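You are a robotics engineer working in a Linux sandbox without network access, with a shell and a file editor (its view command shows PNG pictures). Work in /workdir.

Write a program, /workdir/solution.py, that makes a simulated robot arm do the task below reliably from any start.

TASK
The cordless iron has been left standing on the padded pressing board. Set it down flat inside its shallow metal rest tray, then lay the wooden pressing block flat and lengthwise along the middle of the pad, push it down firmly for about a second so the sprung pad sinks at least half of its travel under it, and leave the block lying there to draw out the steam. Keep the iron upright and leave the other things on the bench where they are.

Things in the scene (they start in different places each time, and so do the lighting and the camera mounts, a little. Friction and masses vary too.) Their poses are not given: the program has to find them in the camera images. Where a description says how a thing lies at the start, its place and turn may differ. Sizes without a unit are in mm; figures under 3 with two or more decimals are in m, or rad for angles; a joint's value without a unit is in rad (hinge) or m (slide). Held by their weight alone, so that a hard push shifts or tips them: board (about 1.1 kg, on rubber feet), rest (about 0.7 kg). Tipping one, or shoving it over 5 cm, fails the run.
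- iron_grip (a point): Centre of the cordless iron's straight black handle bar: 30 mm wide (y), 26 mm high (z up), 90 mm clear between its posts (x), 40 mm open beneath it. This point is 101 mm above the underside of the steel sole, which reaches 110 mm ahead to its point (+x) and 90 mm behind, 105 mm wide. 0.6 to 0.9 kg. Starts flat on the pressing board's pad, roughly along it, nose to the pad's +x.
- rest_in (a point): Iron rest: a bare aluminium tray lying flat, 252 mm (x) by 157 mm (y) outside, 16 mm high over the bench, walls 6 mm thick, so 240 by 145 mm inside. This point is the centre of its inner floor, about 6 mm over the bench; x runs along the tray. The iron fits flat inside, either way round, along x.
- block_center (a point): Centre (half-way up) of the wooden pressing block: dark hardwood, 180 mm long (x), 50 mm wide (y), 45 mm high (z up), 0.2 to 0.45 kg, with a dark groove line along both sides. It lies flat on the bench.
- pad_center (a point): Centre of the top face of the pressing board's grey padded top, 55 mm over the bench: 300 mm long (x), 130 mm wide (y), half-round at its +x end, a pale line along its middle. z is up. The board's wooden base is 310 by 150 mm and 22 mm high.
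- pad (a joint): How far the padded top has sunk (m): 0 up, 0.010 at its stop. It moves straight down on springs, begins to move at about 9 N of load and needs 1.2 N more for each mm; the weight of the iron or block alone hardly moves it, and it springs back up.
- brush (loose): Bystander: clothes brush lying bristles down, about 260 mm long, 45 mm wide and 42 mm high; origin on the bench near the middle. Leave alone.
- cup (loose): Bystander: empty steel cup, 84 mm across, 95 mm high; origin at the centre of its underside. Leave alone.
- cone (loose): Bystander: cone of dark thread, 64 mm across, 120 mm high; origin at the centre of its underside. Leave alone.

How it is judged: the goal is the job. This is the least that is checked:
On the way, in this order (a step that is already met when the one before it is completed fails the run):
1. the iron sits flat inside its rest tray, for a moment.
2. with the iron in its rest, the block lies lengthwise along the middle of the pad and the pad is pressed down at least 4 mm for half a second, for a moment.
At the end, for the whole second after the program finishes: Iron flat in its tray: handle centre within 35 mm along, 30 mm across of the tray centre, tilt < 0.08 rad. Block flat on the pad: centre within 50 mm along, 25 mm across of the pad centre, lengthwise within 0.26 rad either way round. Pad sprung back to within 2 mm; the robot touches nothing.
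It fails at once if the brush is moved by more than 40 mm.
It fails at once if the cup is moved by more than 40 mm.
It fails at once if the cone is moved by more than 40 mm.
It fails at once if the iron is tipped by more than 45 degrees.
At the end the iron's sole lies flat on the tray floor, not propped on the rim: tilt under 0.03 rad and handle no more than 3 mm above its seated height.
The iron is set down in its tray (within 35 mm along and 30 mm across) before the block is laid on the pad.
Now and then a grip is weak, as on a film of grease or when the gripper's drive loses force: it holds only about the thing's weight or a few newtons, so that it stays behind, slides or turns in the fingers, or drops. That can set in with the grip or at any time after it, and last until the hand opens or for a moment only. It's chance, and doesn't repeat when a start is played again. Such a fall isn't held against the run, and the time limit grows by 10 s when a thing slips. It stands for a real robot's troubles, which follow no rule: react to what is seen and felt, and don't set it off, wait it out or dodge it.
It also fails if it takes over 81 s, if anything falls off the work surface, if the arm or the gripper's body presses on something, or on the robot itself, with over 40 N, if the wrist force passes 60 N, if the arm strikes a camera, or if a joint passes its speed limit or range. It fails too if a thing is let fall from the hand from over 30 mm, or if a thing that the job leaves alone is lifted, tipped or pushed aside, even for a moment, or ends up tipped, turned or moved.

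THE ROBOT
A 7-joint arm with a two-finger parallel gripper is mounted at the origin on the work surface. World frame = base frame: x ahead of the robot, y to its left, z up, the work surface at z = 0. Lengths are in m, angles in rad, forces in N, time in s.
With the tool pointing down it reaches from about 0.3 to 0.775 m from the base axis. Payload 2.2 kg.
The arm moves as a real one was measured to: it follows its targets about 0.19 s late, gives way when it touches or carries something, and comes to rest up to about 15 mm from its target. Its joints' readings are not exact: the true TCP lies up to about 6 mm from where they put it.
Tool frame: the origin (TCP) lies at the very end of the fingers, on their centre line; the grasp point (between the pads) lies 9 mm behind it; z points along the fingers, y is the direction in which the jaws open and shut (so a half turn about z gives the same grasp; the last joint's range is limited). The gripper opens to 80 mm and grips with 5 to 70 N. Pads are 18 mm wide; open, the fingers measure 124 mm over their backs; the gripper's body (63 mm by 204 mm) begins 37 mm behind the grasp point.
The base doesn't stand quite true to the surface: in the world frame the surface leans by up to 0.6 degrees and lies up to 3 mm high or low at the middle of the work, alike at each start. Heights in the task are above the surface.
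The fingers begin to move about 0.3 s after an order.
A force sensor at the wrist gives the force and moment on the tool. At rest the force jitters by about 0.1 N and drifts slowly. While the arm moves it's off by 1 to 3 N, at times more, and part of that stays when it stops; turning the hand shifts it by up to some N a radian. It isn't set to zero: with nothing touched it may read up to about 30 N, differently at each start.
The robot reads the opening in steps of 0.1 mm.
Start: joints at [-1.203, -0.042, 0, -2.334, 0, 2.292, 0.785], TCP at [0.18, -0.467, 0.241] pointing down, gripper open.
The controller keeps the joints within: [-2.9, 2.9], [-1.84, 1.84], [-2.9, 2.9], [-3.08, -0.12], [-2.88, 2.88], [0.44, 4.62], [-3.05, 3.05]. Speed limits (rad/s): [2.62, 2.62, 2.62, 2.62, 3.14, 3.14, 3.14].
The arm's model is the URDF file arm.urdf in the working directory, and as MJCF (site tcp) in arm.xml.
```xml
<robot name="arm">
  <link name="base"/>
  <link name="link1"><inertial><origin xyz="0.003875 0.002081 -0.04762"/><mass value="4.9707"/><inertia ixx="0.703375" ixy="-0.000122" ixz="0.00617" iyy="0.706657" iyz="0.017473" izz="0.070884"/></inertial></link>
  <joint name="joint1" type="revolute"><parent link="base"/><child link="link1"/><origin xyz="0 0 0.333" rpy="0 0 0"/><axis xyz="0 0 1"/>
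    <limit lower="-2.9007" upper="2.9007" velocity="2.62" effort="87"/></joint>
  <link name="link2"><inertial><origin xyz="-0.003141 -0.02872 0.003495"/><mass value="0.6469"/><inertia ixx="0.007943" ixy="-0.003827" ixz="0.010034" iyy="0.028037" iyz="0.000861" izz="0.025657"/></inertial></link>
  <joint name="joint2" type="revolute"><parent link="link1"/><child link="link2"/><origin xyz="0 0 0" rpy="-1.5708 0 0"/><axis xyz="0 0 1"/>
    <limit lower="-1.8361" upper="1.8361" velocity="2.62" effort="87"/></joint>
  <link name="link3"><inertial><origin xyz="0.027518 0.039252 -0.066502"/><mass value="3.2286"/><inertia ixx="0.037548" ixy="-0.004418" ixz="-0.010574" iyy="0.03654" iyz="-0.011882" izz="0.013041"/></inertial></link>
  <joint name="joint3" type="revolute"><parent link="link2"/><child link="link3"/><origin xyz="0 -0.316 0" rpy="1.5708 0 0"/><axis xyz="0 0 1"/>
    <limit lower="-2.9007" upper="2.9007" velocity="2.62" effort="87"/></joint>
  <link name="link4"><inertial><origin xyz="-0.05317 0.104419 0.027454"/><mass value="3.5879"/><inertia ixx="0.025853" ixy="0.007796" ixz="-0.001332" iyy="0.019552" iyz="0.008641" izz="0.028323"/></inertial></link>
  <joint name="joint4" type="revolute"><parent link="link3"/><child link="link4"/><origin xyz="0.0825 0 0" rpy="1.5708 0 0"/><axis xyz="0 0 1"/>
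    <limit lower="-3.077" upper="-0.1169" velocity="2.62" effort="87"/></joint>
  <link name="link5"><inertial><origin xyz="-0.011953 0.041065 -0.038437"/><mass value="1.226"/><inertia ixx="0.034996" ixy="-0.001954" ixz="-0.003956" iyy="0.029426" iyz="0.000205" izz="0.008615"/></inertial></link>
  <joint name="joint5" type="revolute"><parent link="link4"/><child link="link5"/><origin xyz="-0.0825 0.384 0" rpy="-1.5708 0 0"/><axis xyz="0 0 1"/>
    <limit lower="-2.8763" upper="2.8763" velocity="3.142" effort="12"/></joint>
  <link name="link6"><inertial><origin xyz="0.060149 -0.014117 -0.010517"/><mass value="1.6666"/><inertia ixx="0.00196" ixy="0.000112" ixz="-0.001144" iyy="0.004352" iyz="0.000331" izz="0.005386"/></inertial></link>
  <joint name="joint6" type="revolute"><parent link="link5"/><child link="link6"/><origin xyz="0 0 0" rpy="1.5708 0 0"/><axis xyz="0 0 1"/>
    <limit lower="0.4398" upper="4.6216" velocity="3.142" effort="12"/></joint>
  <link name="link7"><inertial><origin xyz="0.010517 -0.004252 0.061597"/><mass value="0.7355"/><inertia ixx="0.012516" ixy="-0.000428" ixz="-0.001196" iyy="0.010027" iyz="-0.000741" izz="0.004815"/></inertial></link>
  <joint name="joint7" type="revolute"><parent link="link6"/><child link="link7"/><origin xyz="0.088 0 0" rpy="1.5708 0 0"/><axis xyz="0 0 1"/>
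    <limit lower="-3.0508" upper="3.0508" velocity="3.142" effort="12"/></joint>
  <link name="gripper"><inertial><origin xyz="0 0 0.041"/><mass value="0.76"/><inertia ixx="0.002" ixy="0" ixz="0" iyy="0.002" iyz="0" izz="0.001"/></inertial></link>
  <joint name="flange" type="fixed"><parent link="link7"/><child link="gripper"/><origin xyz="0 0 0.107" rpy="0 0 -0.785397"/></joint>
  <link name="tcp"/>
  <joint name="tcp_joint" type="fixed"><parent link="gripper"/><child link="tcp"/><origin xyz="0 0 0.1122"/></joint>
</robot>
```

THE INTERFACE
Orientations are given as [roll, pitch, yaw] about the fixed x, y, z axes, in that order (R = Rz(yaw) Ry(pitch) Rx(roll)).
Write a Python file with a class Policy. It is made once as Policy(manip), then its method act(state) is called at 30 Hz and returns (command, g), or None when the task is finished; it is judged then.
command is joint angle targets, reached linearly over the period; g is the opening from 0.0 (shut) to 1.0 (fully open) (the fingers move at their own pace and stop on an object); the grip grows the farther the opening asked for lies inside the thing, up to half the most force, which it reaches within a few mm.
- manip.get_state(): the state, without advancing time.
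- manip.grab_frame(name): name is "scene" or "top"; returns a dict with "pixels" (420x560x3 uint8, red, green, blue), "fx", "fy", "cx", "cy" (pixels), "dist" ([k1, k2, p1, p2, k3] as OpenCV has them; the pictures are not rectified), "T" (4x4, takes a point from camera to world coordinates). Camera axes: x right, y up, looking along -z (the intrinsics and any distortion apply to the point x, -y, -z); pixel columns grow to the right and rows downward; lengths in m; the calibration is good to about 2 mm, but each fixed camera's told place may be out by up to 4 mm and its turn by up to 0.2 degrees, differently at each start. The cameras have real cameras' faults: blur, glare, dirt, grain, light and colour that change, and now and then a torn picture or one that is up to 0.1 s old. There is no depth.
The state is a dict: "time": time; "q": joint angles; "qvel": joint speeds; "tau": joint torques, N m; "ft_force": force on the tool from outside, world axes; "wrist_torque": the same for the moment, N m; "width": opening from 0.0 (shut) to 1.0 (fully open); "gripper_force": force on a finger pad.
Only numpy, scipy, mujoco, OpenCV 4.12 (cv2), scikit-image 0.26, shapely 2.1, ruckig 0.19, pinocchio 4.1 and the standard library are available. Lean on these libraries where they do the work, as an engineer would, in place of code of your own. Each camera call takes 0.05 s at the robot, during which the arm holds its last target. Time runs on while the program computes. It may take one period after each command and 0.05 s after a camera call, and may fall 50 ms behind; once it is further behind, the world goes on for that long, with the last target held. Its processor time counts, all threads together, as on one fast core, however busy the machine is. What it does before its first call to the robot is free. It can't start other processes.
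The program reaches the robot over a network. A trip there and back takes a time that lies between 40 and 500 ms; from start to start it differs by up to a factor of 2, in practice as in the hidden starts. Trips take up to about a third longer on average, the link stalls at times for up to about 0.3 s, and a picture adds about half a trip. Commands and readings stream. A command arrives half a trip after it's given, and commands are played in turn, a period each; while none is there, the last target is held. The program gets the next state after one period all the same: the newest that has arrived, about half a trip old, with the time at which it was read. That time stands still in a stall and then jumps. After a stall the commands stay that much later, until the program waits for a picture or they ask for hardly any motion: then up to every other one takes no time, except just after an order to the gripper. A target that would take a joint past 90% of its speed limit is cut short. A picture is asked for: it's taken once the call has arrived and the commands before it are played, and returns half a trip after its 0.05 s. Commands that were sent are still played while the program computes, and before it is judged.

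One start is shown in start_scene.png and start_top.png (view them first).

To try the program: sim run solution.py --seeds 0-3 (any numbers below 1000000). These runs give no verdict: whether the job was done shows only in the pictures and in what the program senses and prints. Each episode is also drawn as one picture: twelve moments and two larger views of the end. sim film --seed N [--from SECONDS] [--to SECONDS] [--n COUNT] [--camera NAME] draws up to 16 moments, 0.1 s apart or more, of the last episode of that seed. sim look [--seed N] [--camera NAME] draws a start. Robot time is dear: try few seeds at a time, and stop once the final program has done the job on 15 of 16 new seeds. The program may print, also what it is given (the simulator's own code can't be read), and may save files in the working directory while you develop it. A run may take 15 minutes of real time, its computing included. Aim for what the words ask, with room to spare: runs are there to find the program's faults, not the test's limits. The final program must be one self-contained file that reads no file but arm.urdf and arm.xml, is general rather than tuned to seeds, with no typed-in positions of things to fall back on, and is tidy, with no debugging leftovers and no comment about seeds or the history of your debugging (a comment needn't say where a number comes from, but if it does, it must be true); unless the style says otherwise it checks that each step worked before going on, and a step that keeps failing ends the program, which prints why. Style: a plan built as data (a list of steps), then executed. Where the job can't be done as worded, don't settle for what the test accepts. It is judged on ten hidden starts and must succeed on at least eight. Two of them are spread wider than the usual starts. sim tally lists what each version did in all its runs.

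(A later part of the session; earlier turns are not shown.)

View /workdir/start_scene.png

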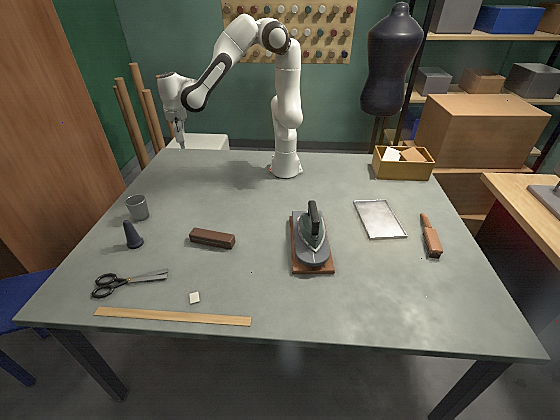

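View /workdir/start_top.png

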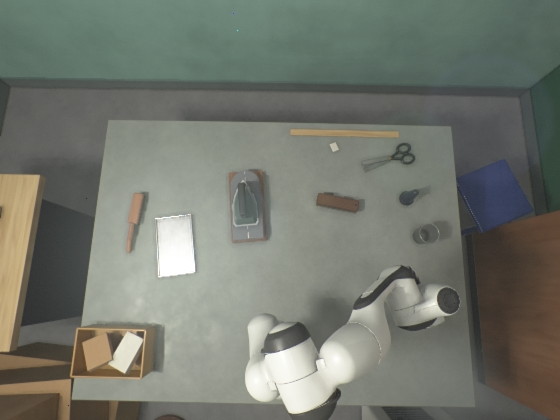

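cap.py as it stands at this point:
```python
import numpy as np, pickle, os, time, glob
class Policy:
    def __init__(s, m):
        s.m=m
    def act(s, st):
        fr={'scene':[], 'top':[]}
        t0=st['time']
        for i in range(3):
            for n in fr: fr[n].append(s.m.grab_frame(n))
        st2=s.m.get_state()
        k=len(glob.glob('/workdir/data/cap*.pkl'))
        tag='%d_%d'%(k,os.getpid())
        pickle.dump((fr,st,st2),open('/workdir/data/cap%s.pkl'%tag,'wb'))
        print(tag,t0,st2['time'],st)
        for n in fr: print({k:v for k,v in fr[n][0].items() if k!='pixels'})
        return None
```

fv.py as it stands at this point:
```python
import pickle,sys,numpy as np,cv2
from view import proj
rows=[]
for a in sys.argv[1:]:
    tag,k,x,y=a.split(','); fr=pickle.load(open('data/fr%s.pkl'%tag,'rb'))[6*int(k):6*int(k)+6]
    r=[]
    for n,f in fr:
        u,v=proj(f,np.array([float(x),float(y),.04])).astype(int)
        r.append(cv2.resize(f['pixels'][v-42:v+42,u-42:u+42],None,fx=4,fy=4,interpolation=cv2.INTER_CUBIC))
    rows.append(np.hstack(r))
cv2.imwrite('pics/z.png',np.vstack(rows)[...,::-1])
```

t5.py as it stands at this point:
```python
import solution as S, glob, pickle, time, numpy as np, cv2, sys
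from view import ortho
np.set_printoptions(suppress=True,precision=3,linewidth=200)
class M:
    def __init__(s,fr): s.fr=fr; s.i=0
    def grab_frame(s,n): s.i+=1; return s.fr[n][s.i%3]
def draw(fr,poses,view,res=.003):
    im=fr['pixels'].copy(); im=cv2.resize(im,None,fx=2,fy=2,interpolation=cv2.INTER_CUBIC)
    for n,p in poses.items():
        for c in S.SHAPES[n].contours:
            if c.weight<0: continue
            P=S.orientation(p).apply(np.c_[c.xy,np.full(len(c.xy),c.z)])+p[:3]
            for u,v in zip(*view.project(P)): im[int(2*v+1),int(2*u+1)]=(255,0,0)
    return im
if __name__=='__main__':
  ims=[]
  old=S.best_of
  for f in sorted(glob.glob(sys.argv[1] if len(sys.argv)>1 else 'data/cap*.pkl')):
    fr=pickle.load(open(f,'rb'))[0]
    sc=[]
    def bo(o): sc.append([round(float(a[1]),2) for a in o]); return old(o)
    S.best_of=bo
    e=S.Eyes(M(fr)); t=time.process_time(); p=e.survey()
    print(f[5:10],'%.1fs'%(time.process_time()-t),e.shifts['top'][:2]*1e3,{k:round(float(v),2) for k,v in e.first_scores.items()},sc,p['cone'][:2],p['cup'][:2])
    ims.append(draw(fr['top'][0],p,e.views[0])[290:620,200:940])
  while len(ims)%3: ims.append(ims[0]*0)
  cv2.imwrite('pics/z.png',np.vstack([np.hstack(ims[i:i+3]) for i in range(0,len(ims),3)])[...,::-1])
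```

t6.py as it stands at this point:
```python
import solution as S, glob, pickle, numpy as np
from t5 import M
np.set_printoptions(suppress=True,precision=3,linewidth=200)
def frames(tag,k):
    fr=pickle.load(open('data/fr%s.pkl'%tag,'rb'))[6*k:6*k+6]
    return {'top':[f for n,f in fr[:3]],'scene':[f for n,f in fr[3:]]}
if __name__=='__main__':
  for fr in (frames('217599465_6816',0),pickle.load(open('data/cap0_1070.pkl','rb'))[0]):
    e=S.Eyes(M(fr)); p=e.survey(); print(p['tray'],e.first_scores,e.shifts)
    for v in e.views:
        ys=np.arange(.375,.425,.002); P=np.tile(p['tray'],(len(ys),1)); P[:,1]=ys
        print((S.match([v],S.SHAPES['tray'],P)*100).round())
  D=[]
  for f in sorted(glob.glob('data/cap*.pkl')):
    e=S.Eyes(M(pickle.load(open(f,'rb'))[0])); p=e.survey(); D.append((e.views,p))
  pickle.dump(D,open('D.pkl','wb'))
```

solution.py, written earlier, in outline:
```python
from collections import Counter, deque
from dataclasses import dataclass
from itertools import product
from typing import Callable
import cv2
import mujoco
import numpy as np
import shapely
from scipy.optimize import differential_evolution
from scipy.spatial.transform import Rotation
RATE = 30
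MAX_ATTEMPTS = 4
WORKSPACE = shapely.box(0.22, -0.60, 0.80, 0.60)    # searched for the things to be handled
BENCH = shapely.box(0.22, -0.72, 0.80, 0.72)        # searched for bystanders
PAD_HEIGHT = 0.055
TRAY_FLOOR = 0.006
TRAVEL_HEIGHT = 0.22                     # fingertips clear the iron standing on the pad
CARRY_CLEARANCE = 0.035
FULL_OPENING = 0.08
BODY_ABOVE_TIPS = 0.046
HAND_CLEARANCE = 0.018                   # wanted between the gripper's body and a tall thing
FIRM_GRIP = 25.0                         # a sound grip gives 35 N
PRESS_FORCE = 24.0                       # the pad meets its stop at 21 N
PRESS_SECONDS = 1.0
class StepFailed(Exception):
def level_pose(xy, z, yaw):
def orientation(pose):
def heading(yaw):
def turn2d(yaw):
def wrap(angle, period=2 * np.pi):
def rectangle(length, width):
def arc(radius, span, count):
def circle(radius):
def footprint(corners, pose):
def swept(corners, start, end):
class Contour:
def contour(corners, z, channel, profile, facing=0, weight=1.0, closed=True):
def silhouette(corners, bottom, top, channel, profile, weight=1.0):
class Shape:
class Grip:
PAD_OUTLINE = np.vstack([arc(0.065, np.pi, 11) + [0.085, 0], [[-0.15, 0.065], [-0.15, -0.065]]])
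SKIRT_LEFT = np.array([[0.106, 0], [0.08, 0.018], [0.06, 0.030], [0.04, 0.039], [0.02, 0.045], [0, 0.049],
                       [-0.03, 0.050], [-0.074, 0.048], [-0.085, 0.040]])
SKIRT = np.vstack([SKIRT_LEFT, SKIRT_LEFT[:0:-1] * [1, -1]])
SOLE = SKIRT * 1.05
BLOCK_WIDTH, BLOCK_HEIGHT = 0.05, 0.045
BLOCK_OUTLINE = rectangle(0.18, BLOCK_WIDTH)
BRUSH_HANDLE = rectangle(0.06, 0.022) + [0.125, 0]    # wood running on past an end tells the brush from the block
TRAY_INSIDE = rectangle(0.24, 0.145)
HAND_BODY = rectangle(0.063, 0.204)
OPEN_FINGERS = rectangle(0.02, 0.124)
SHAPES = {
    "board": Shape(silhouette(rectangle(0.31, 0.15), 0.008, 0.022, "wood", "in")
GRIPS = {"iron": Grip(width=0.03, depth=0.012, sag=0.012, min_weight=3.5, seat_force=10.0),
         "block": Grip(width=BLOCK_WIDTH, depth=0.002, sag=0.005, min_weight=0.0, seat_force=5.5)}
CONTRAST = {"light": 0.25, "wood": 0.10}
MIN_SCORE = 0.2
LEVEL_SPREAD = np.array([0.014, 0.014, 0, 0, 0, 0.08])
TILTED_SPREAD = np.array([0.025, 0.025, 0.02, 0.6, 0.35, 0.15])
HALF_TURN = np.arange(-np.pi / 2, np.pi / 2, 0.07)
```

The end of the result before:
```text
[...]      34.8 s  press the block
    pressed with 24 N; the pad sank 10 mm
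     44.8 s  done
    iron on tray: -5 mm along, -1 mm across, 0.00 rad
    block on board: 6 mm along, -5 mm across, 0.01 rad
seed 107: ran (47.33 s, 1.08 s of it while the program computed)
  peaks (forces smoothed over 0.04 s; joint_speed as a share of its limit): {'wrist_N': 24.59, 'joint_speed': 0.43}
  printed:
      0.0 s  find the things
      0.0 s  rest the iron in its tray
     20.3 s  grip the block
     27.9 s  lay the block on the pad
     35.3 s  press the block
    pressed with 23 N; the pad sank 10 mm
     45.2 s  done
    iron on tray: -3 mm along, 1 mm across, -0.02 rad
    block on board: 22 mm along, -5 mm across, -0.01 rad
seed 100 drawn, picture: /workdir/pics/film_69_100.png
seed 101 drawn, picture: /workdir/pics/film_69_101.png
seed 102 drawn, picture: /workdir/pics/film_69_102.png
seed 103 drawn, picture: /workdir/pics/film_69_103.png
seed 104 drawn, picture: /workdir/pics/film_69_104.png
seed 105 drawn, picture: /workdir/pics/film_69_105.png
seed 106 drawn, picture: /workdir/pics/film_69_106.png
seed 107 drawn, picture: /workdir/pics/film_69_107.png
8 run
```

```bash
cd /workdir; sim film --seed 101 --from 7 --to 20 --n 12 --camera top;  sim film --seed 103 --from 7 --to 22 --n 12 --camera scene; sim film --seed 105 --from 24 --to 42 --n 12; sim run cap.py --seeds 101,103,105,107 | grep -E '^seed|^    [0-9]+_' | cut -c1-30
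```

View /workdir/pics/film_69_101.png

View /workdir/pics/film_69_103.png

View /workdir/pics/film_69_105.png

```text
picture: /workdir/pics/part_1_101.png
picture: /workdir/pics/part_2_103.png
picture: /workdir/pics/part_3_105.png
seed 101: ran (2.15 s)
    36_11287 0.0 0.825 {'time'
seed 103: ran (2.06 s)
    38_11288 0.0 0.7333 {'time
seed 105: ran (1.98 s)
    37_11291 0.0 0.6583 {'time
seed 107: ran (1.98 s)
    39_11292 0.0 0.6667 {'time
```

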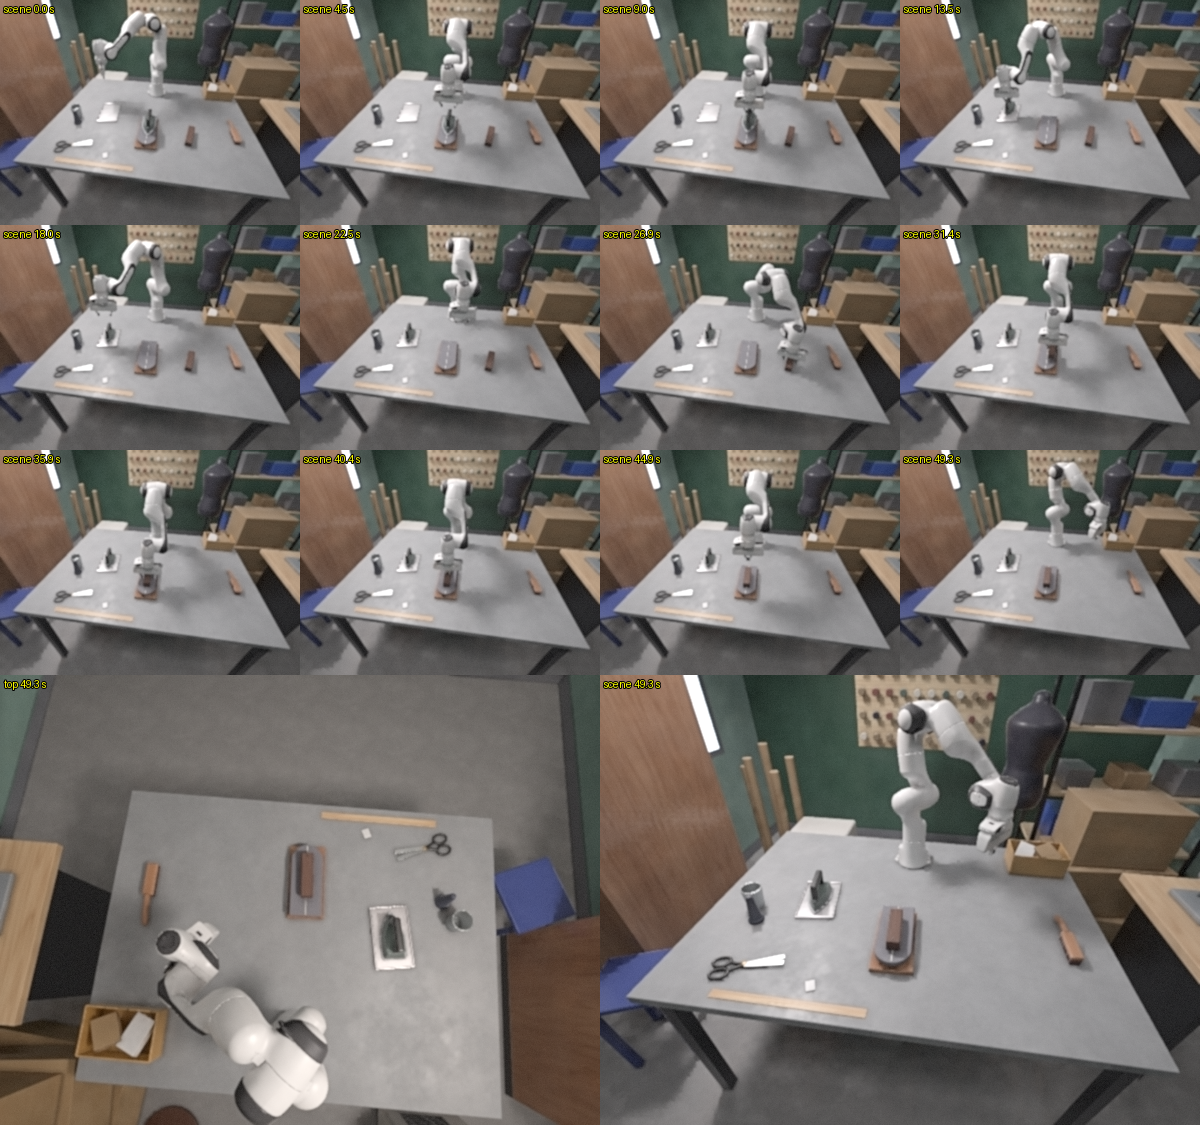

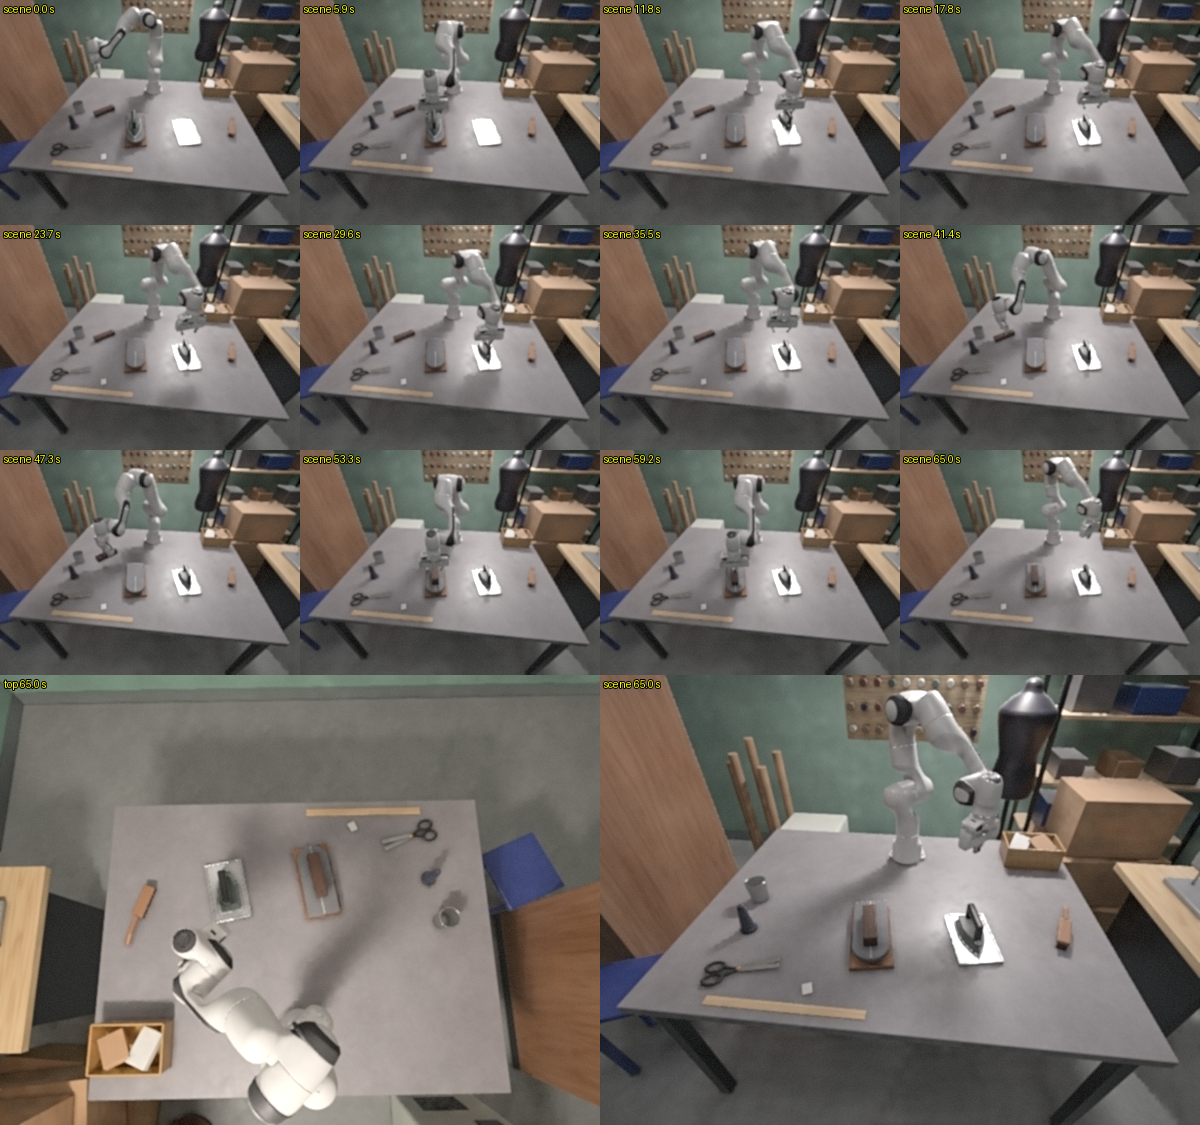

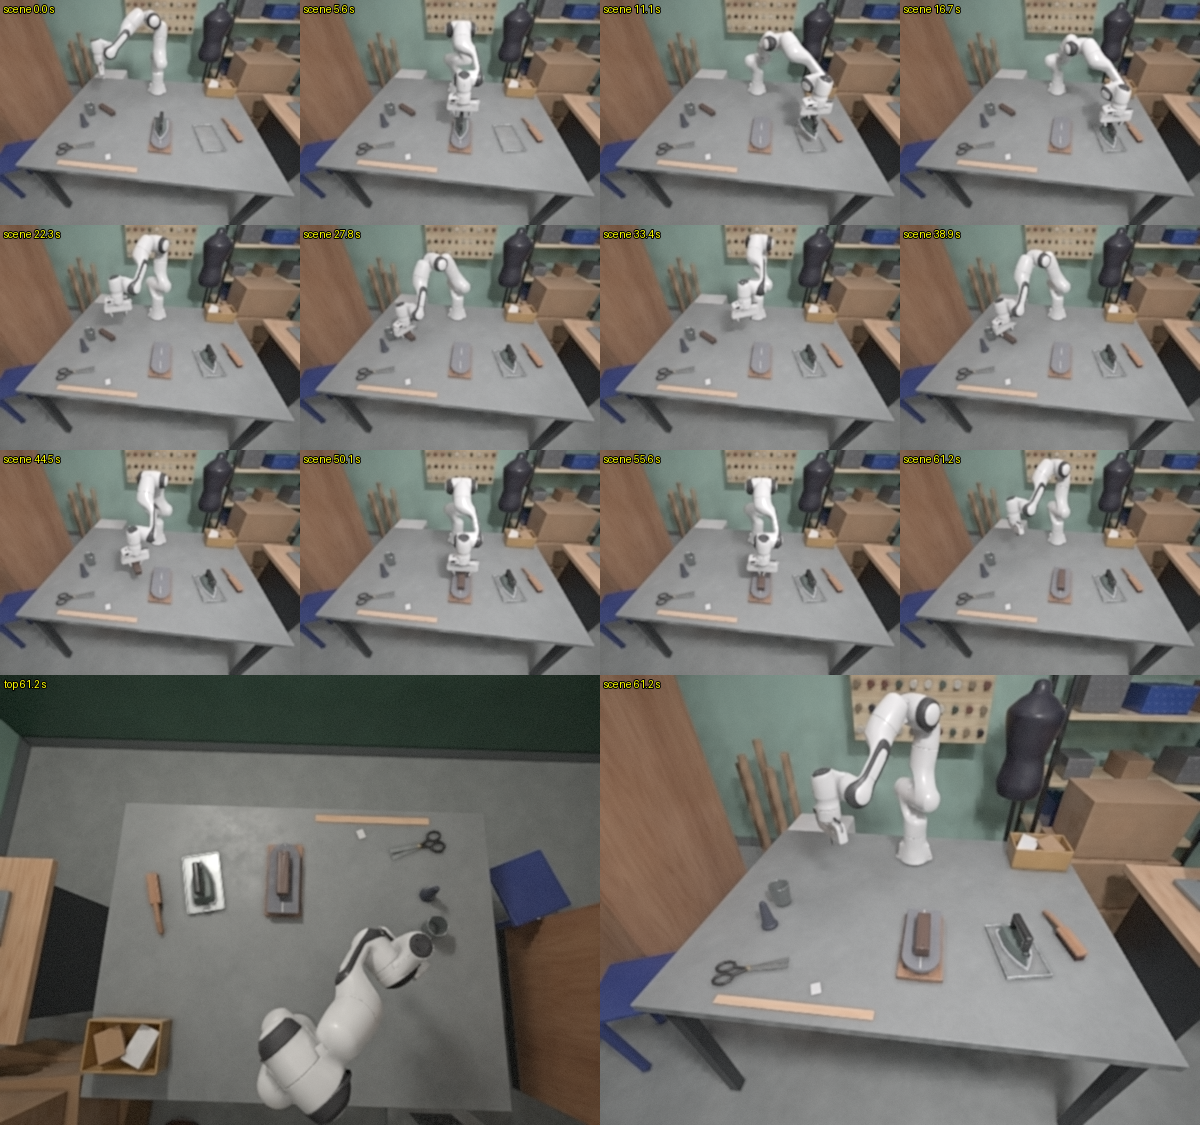

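```bash
cd /workdir; (cat solution.py hook.py; echo "PLAN[2:]=[]; MAX_ATTEMPTS=1") > dev.py; sim run dev.py --seeds 101,103 | tee out.txt; T=($(grep TAG out.txt | awk '{print $2}')); python3 fv.py ${T[0]},1,.44,-.33 ${T[1]},1,.55,.33;  python3 - <<'E'
import solution as S,pickle,numpy as np
from t5 import M
j=S.Job(M(pickle.load(open('data/cap37_11291.pkl','rb'))[0])); j.poses=j.eyes.survey()
print({k:v.round(3)[[0,1,5]] for k,v in j.poses.items()}); print([round(j.hand_clearance('block',j.grasp_pose('block',a)),3) for a in np.linspace(-.07,.07,15)])
E
```

View /workdir/pics/z.png

```text
seed 101: ran (22.96 s, 1.83 s of it while the program computed)
  peaks (forces smoothed over 0.04 s; joint_speed as a share of its limit): {'wrist_N': 9.27, 'joint_speed': 0.39}
  printed:
    TAG 220898814_12560
      0.0 s  find the things
      0.0 s  rest the iron in its tray
    board[ 0.592 -0.007  0.058] iron[ 0.562 -0.002  0.019] tray[ 0.394 -0.368  0.141] block[ 0.592  0.303 -0.225] cone[ 0.565 -0.57   0.   ] cup[ 0.465 -0.625  0.   ]
       7.7 first touch w 31.4 err [-1.045  1.368 -1.113]
       14.9 lowered True z 0.0915 xy err [ 0.702 -0.674] w 29.6
       saw iron [ 0.384 -0.36   0.107  0.     0.     0.384] score 0.28/0.47 rel [-0.008  0.01   0.243]
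     19.9 s  done
    iron on tray: -8 mm along, 10 mm across, 0.24 rad
    block on board: 18 mm along, 310 mm across, -0.28 rad
seed 103: ran (14.52 s, 1.17 s of it while the program computed)
  peaks (forces smoothed over 0.04 s; joint_speed as a share of its limit): {'wrist_N': 4.94, 'joint_speed': 0.34}
  printed:
    TAG 220898802_12561
      0.0 s  find the things
      0.0 s  rest the iron in its tray
    board[ 0.586 -0.084  0.19 ] iron[ 0.602 -0.087  0.2  ] tray[0.552 0.288 0.194] block[ 0.397 -0.379 -0.832] cone[ 0.585 -0.56   0.   ] cup[ 0.405 -0.595  0.   ]
       8.0 first touch w 35.5 err [-0.955  0.726 -0.649]
      8.9 s  failed: the iron slipped out of the fingers
       saw iron [ 0.602 -0.086  0.156  0.     0.     0.191] score 0.55/0.46 rel [-0.022 -0.376 -0.003]
     12.3 s  giving up: 1 attempts did not rest the iron in its tray
seed 101 drawn, picture: /workdir/pics/film_75_101.png
seed 103 drawn, picture: /workdir/pics/film_75_103.png
2 run
{'board': array([0.61 , 0.078, 0.006]), 'iron': array([0.589, 0.073, 0.01 ]), 'tray': array([0.588, 0.419, 0.192]), 'block': array([ 0.377, -0.404,  0.989]), 'cone': array([ 0.56 , -0.525,  0.   ]), 'cup': array([ 0.42, -0.53,  0.  ])}
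[0.0, 0.0, 0.0, 0.0, 0.0, 0.0, 0.0, 0.009, 0.019, 0.029, 0.039, 0.049, 0.059, 0.069, 0.079]
```

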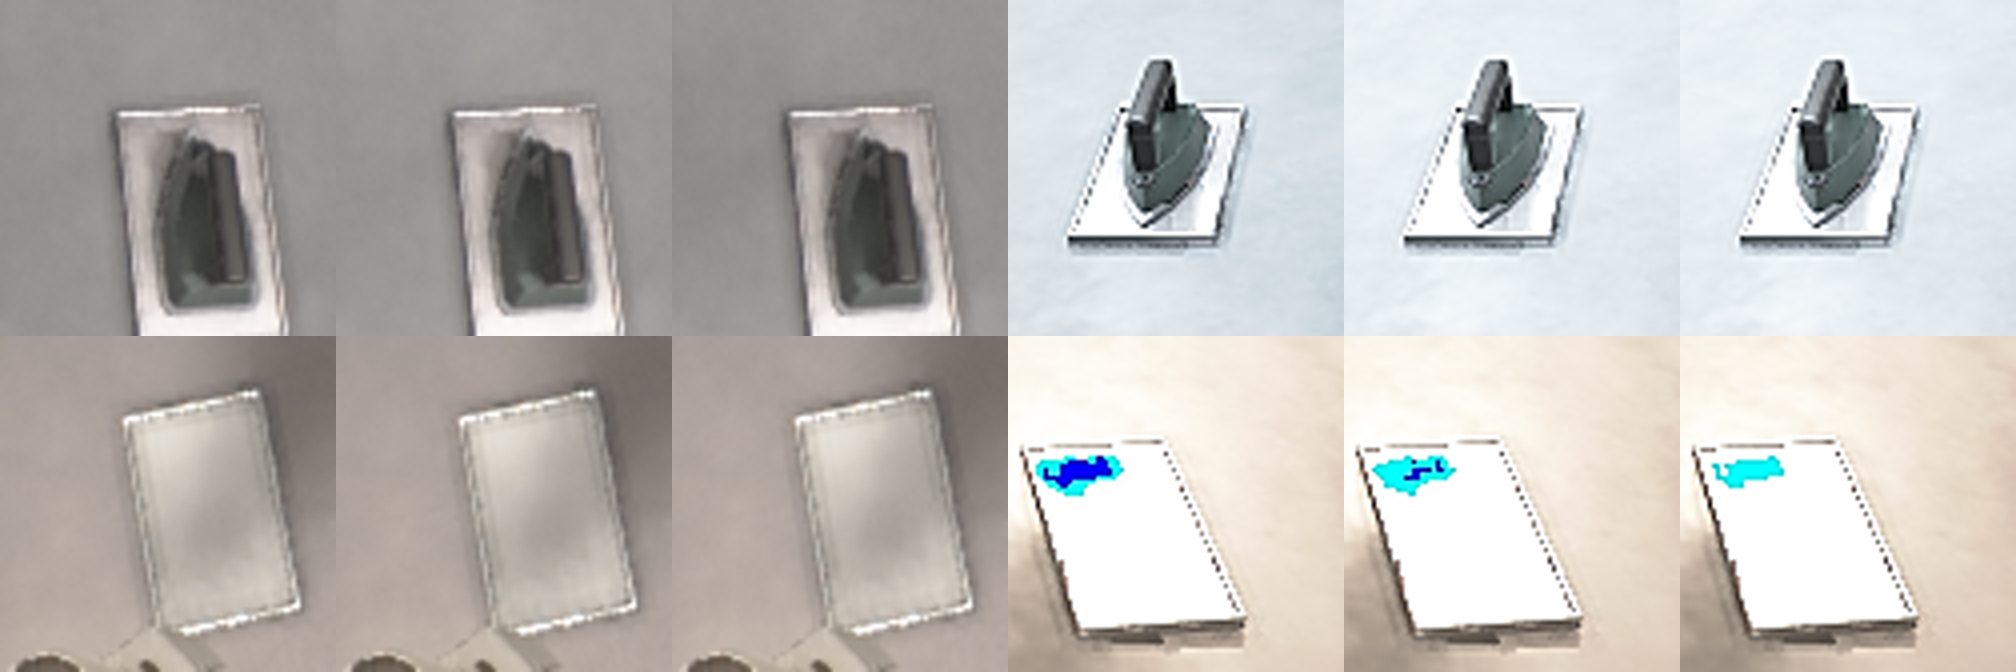

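```bash
cd /workdir; cat > t13.py <<'E'
import solution as S, numpy as np, glob, pickle, sys
from t5 import M
from t6 import frames
from multiprocessing import Pool
sh=S.SHAPES['iron']
def job(tag):
    e=S.Eyes(M(frames(tag,0))); p=e.survey(); t=p['tray']
    n=len(pickle.load(open('data/fr%s.pkl'%tag,'rb')))//6
    exp=S.level_pose(t[:2]-.011*S.heading(t[5]),.107,t[5])
    for k in range(1,n):
        e.manip=M(frames(tag,k)); e.capture()
        a,sa=S.refine(e.views,sh,exp,S.LEVEL_SPREAD)
        if sa<.25: continue
        q=e.relocate('iron',{**p,'iron':exp},S.TRAY_FLOOR)
        parts=np.array([S.match(e.views,S.Shape([c],None,0),a[None])[0] for c in sh.contours])
        return '%s local %s %.2f  relocate %s %.2f /%.2f parts %s'%(tag,(a-exp)[[0,1,5]],sa,(q-exp)[[0,1,2,5]],S.match(e.views,sh,q[None])[0],e.first_scores['iron'],parts.round(2))
tags=[f[7:-4] for f in sorted(glob.glob('data/fr*.pkl'))]
for r in Pool(4).map(job,tags):
    if r: print(r)
E
OMP_NUM_THREADS=1 python3 t13.py
```

```text
217599399_6817 local [ 0.005  0.007 -0.023] 0.35  relocate [ 0.005  0.007  0.    -0.02 ] 0.35 /0.45 parts [0.14 0.41 0.27 0.35 0.6 ]
217599465_6816 local [-0.003  0.005 -0.01 ] 0.36  relocate [-0.003 -0.015  0.    -0.04 ] 0.25 /0.46 parts [0.32 0.56 0.22 0.19 0.52]
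218866591_19464 local [ 0.007  0.004 -0.01 ] 0.36  relocate [ 0.006  0.004  0.    -0.001] 0.36 /0.42 parts [0.23 0.43 0.32 0.21 0.62]
218866618_19460 local [0.002 0.011 0.028] 0.35  relocate [ 0.003  0.011  0.    -0.001] 0.35 /0.49 parts [0.24 0.56 0.15 0.14 0.63]
218866637_19457 local [0.005 0.007 0.02 ] 0.33  relocate [0.005 0.007 0.    0.019] 0.33 /0.45 parts [0.1  0.4  0.23 0.36 0.58]
218866645_19458 local [ 0.     0.002 -0.008] 0.35  relocate [-0.     0.002  0.    -0.007] 0.35 /0.45 parts [-0.09  0.52  0.44  0.35  0.61]
219041079_25339 local [-0.001 -0.    -0.027] 0.36  relocate [-0.002 -0.     0.    -0.028] 0.36 /0.42 parts [0.25 0.45 0.36 0.15 0.61]
219041087_25338 local [ 0.005  0.009 -0.005] 0.44  relocate [ 0.005  0.009  0.    -0.005] 0.44 /0.50 parts [0.35 0.55 0.47 0.23 0.61]
219041095_25340 local [0.002 0.002 0.002] 0.41  relocate [ 0.003  0.002  0.    -0.004] 0.41 /0.43 parts [0.27 0.56 0.29 0.36 0.59]
219041292_25342 local [ 0.003 -0.003  0.002] 0.34  relocate [ 0.002 -0.003  0.     0.001] 0.34 /0.43 parts [-0.01  0.52  0.39  0.24  0.64]
219203792_31451 local [ 0.005 -0.002 -0.01 ] 0.39  relocate [ 0.005 -0.002  0.    -0.007] 0.39 /0.50 parts [0.02 0.51 0.48 0.36 0.64]
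219203891_31449 local [ 0.007  0.003 -0.026] 0.32  relocate [ 0.006  0.003  0.    -0.025] 0.32 /0.50 parts [-0.01  0.5   0.41  0.2   0.58]
219203934_31446 local [ 0.007  0.001 -0.005] 0.39  relocate [ 0.007  0.001  0.    -0.006] 0.39 /0.46 parts [0.25 0.47 0.27 0.37 0.61]
219680460_15427 local [ 0.005 -0.002 -0.002] 0.44  relocate [ 0.006 -0.002  0.     0.001] 0.44 /0.46 parts [0.17 0.61 0.53 0.28 0.67]
219822774_17215 local [ 0.006 -0.    -0.002] 0.37  relocate [ 0.006 -0.     0.    -0.008] 0.37 /0.45 parts [0.35 0.49 0.2  0.18 0.62]
219932051_19002 local [ 0.001 -0.005  0.015] 0.44  relocate [ 0.001 -0.005  0.     0.011] 0.44 /0.52 parts [0.05 0.59 0.56 0.37 0.68]
220010909_21179 local [ 0.003 -0.006 -0.002] 0.38  relocate [ 0.003 -0.006  0.     0.005] 0.38 /0.49 parts [0.14 0.53 0.37 0.22 0.66]
220182240_22983 local [-0.001 -0.003 -0.011] 0.37  relocate [-0.001 -0.003  0.    -0.018] 0.37 /0.43 parts [0.12 0.32 0.39 0.49 0.55]
220182240_22984 local [ 0.004 -0.005  0.01 ] 0.44  relocate [ 0.004 -0.005  0.     0.01 ] 0.45 /0.47 parts [0.31 0.58 0.42 0.27 0.66]
220352176_27382 local [ 0.008 -0.002 -0.009] 0.34  relocate [ 0.008 -0.002  0.    -0.007] 0.34 /0.49 parts [-0.1   0.43  0.51  0.39  0.55]
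220898814_12560 local [ 0.008  0.001 -0.004] 0.29  relocate [0.002 0.01  0.    0.243] 0.28 /0.47 parts [-0.23  0.53  0.49  0.16  0.58]
```

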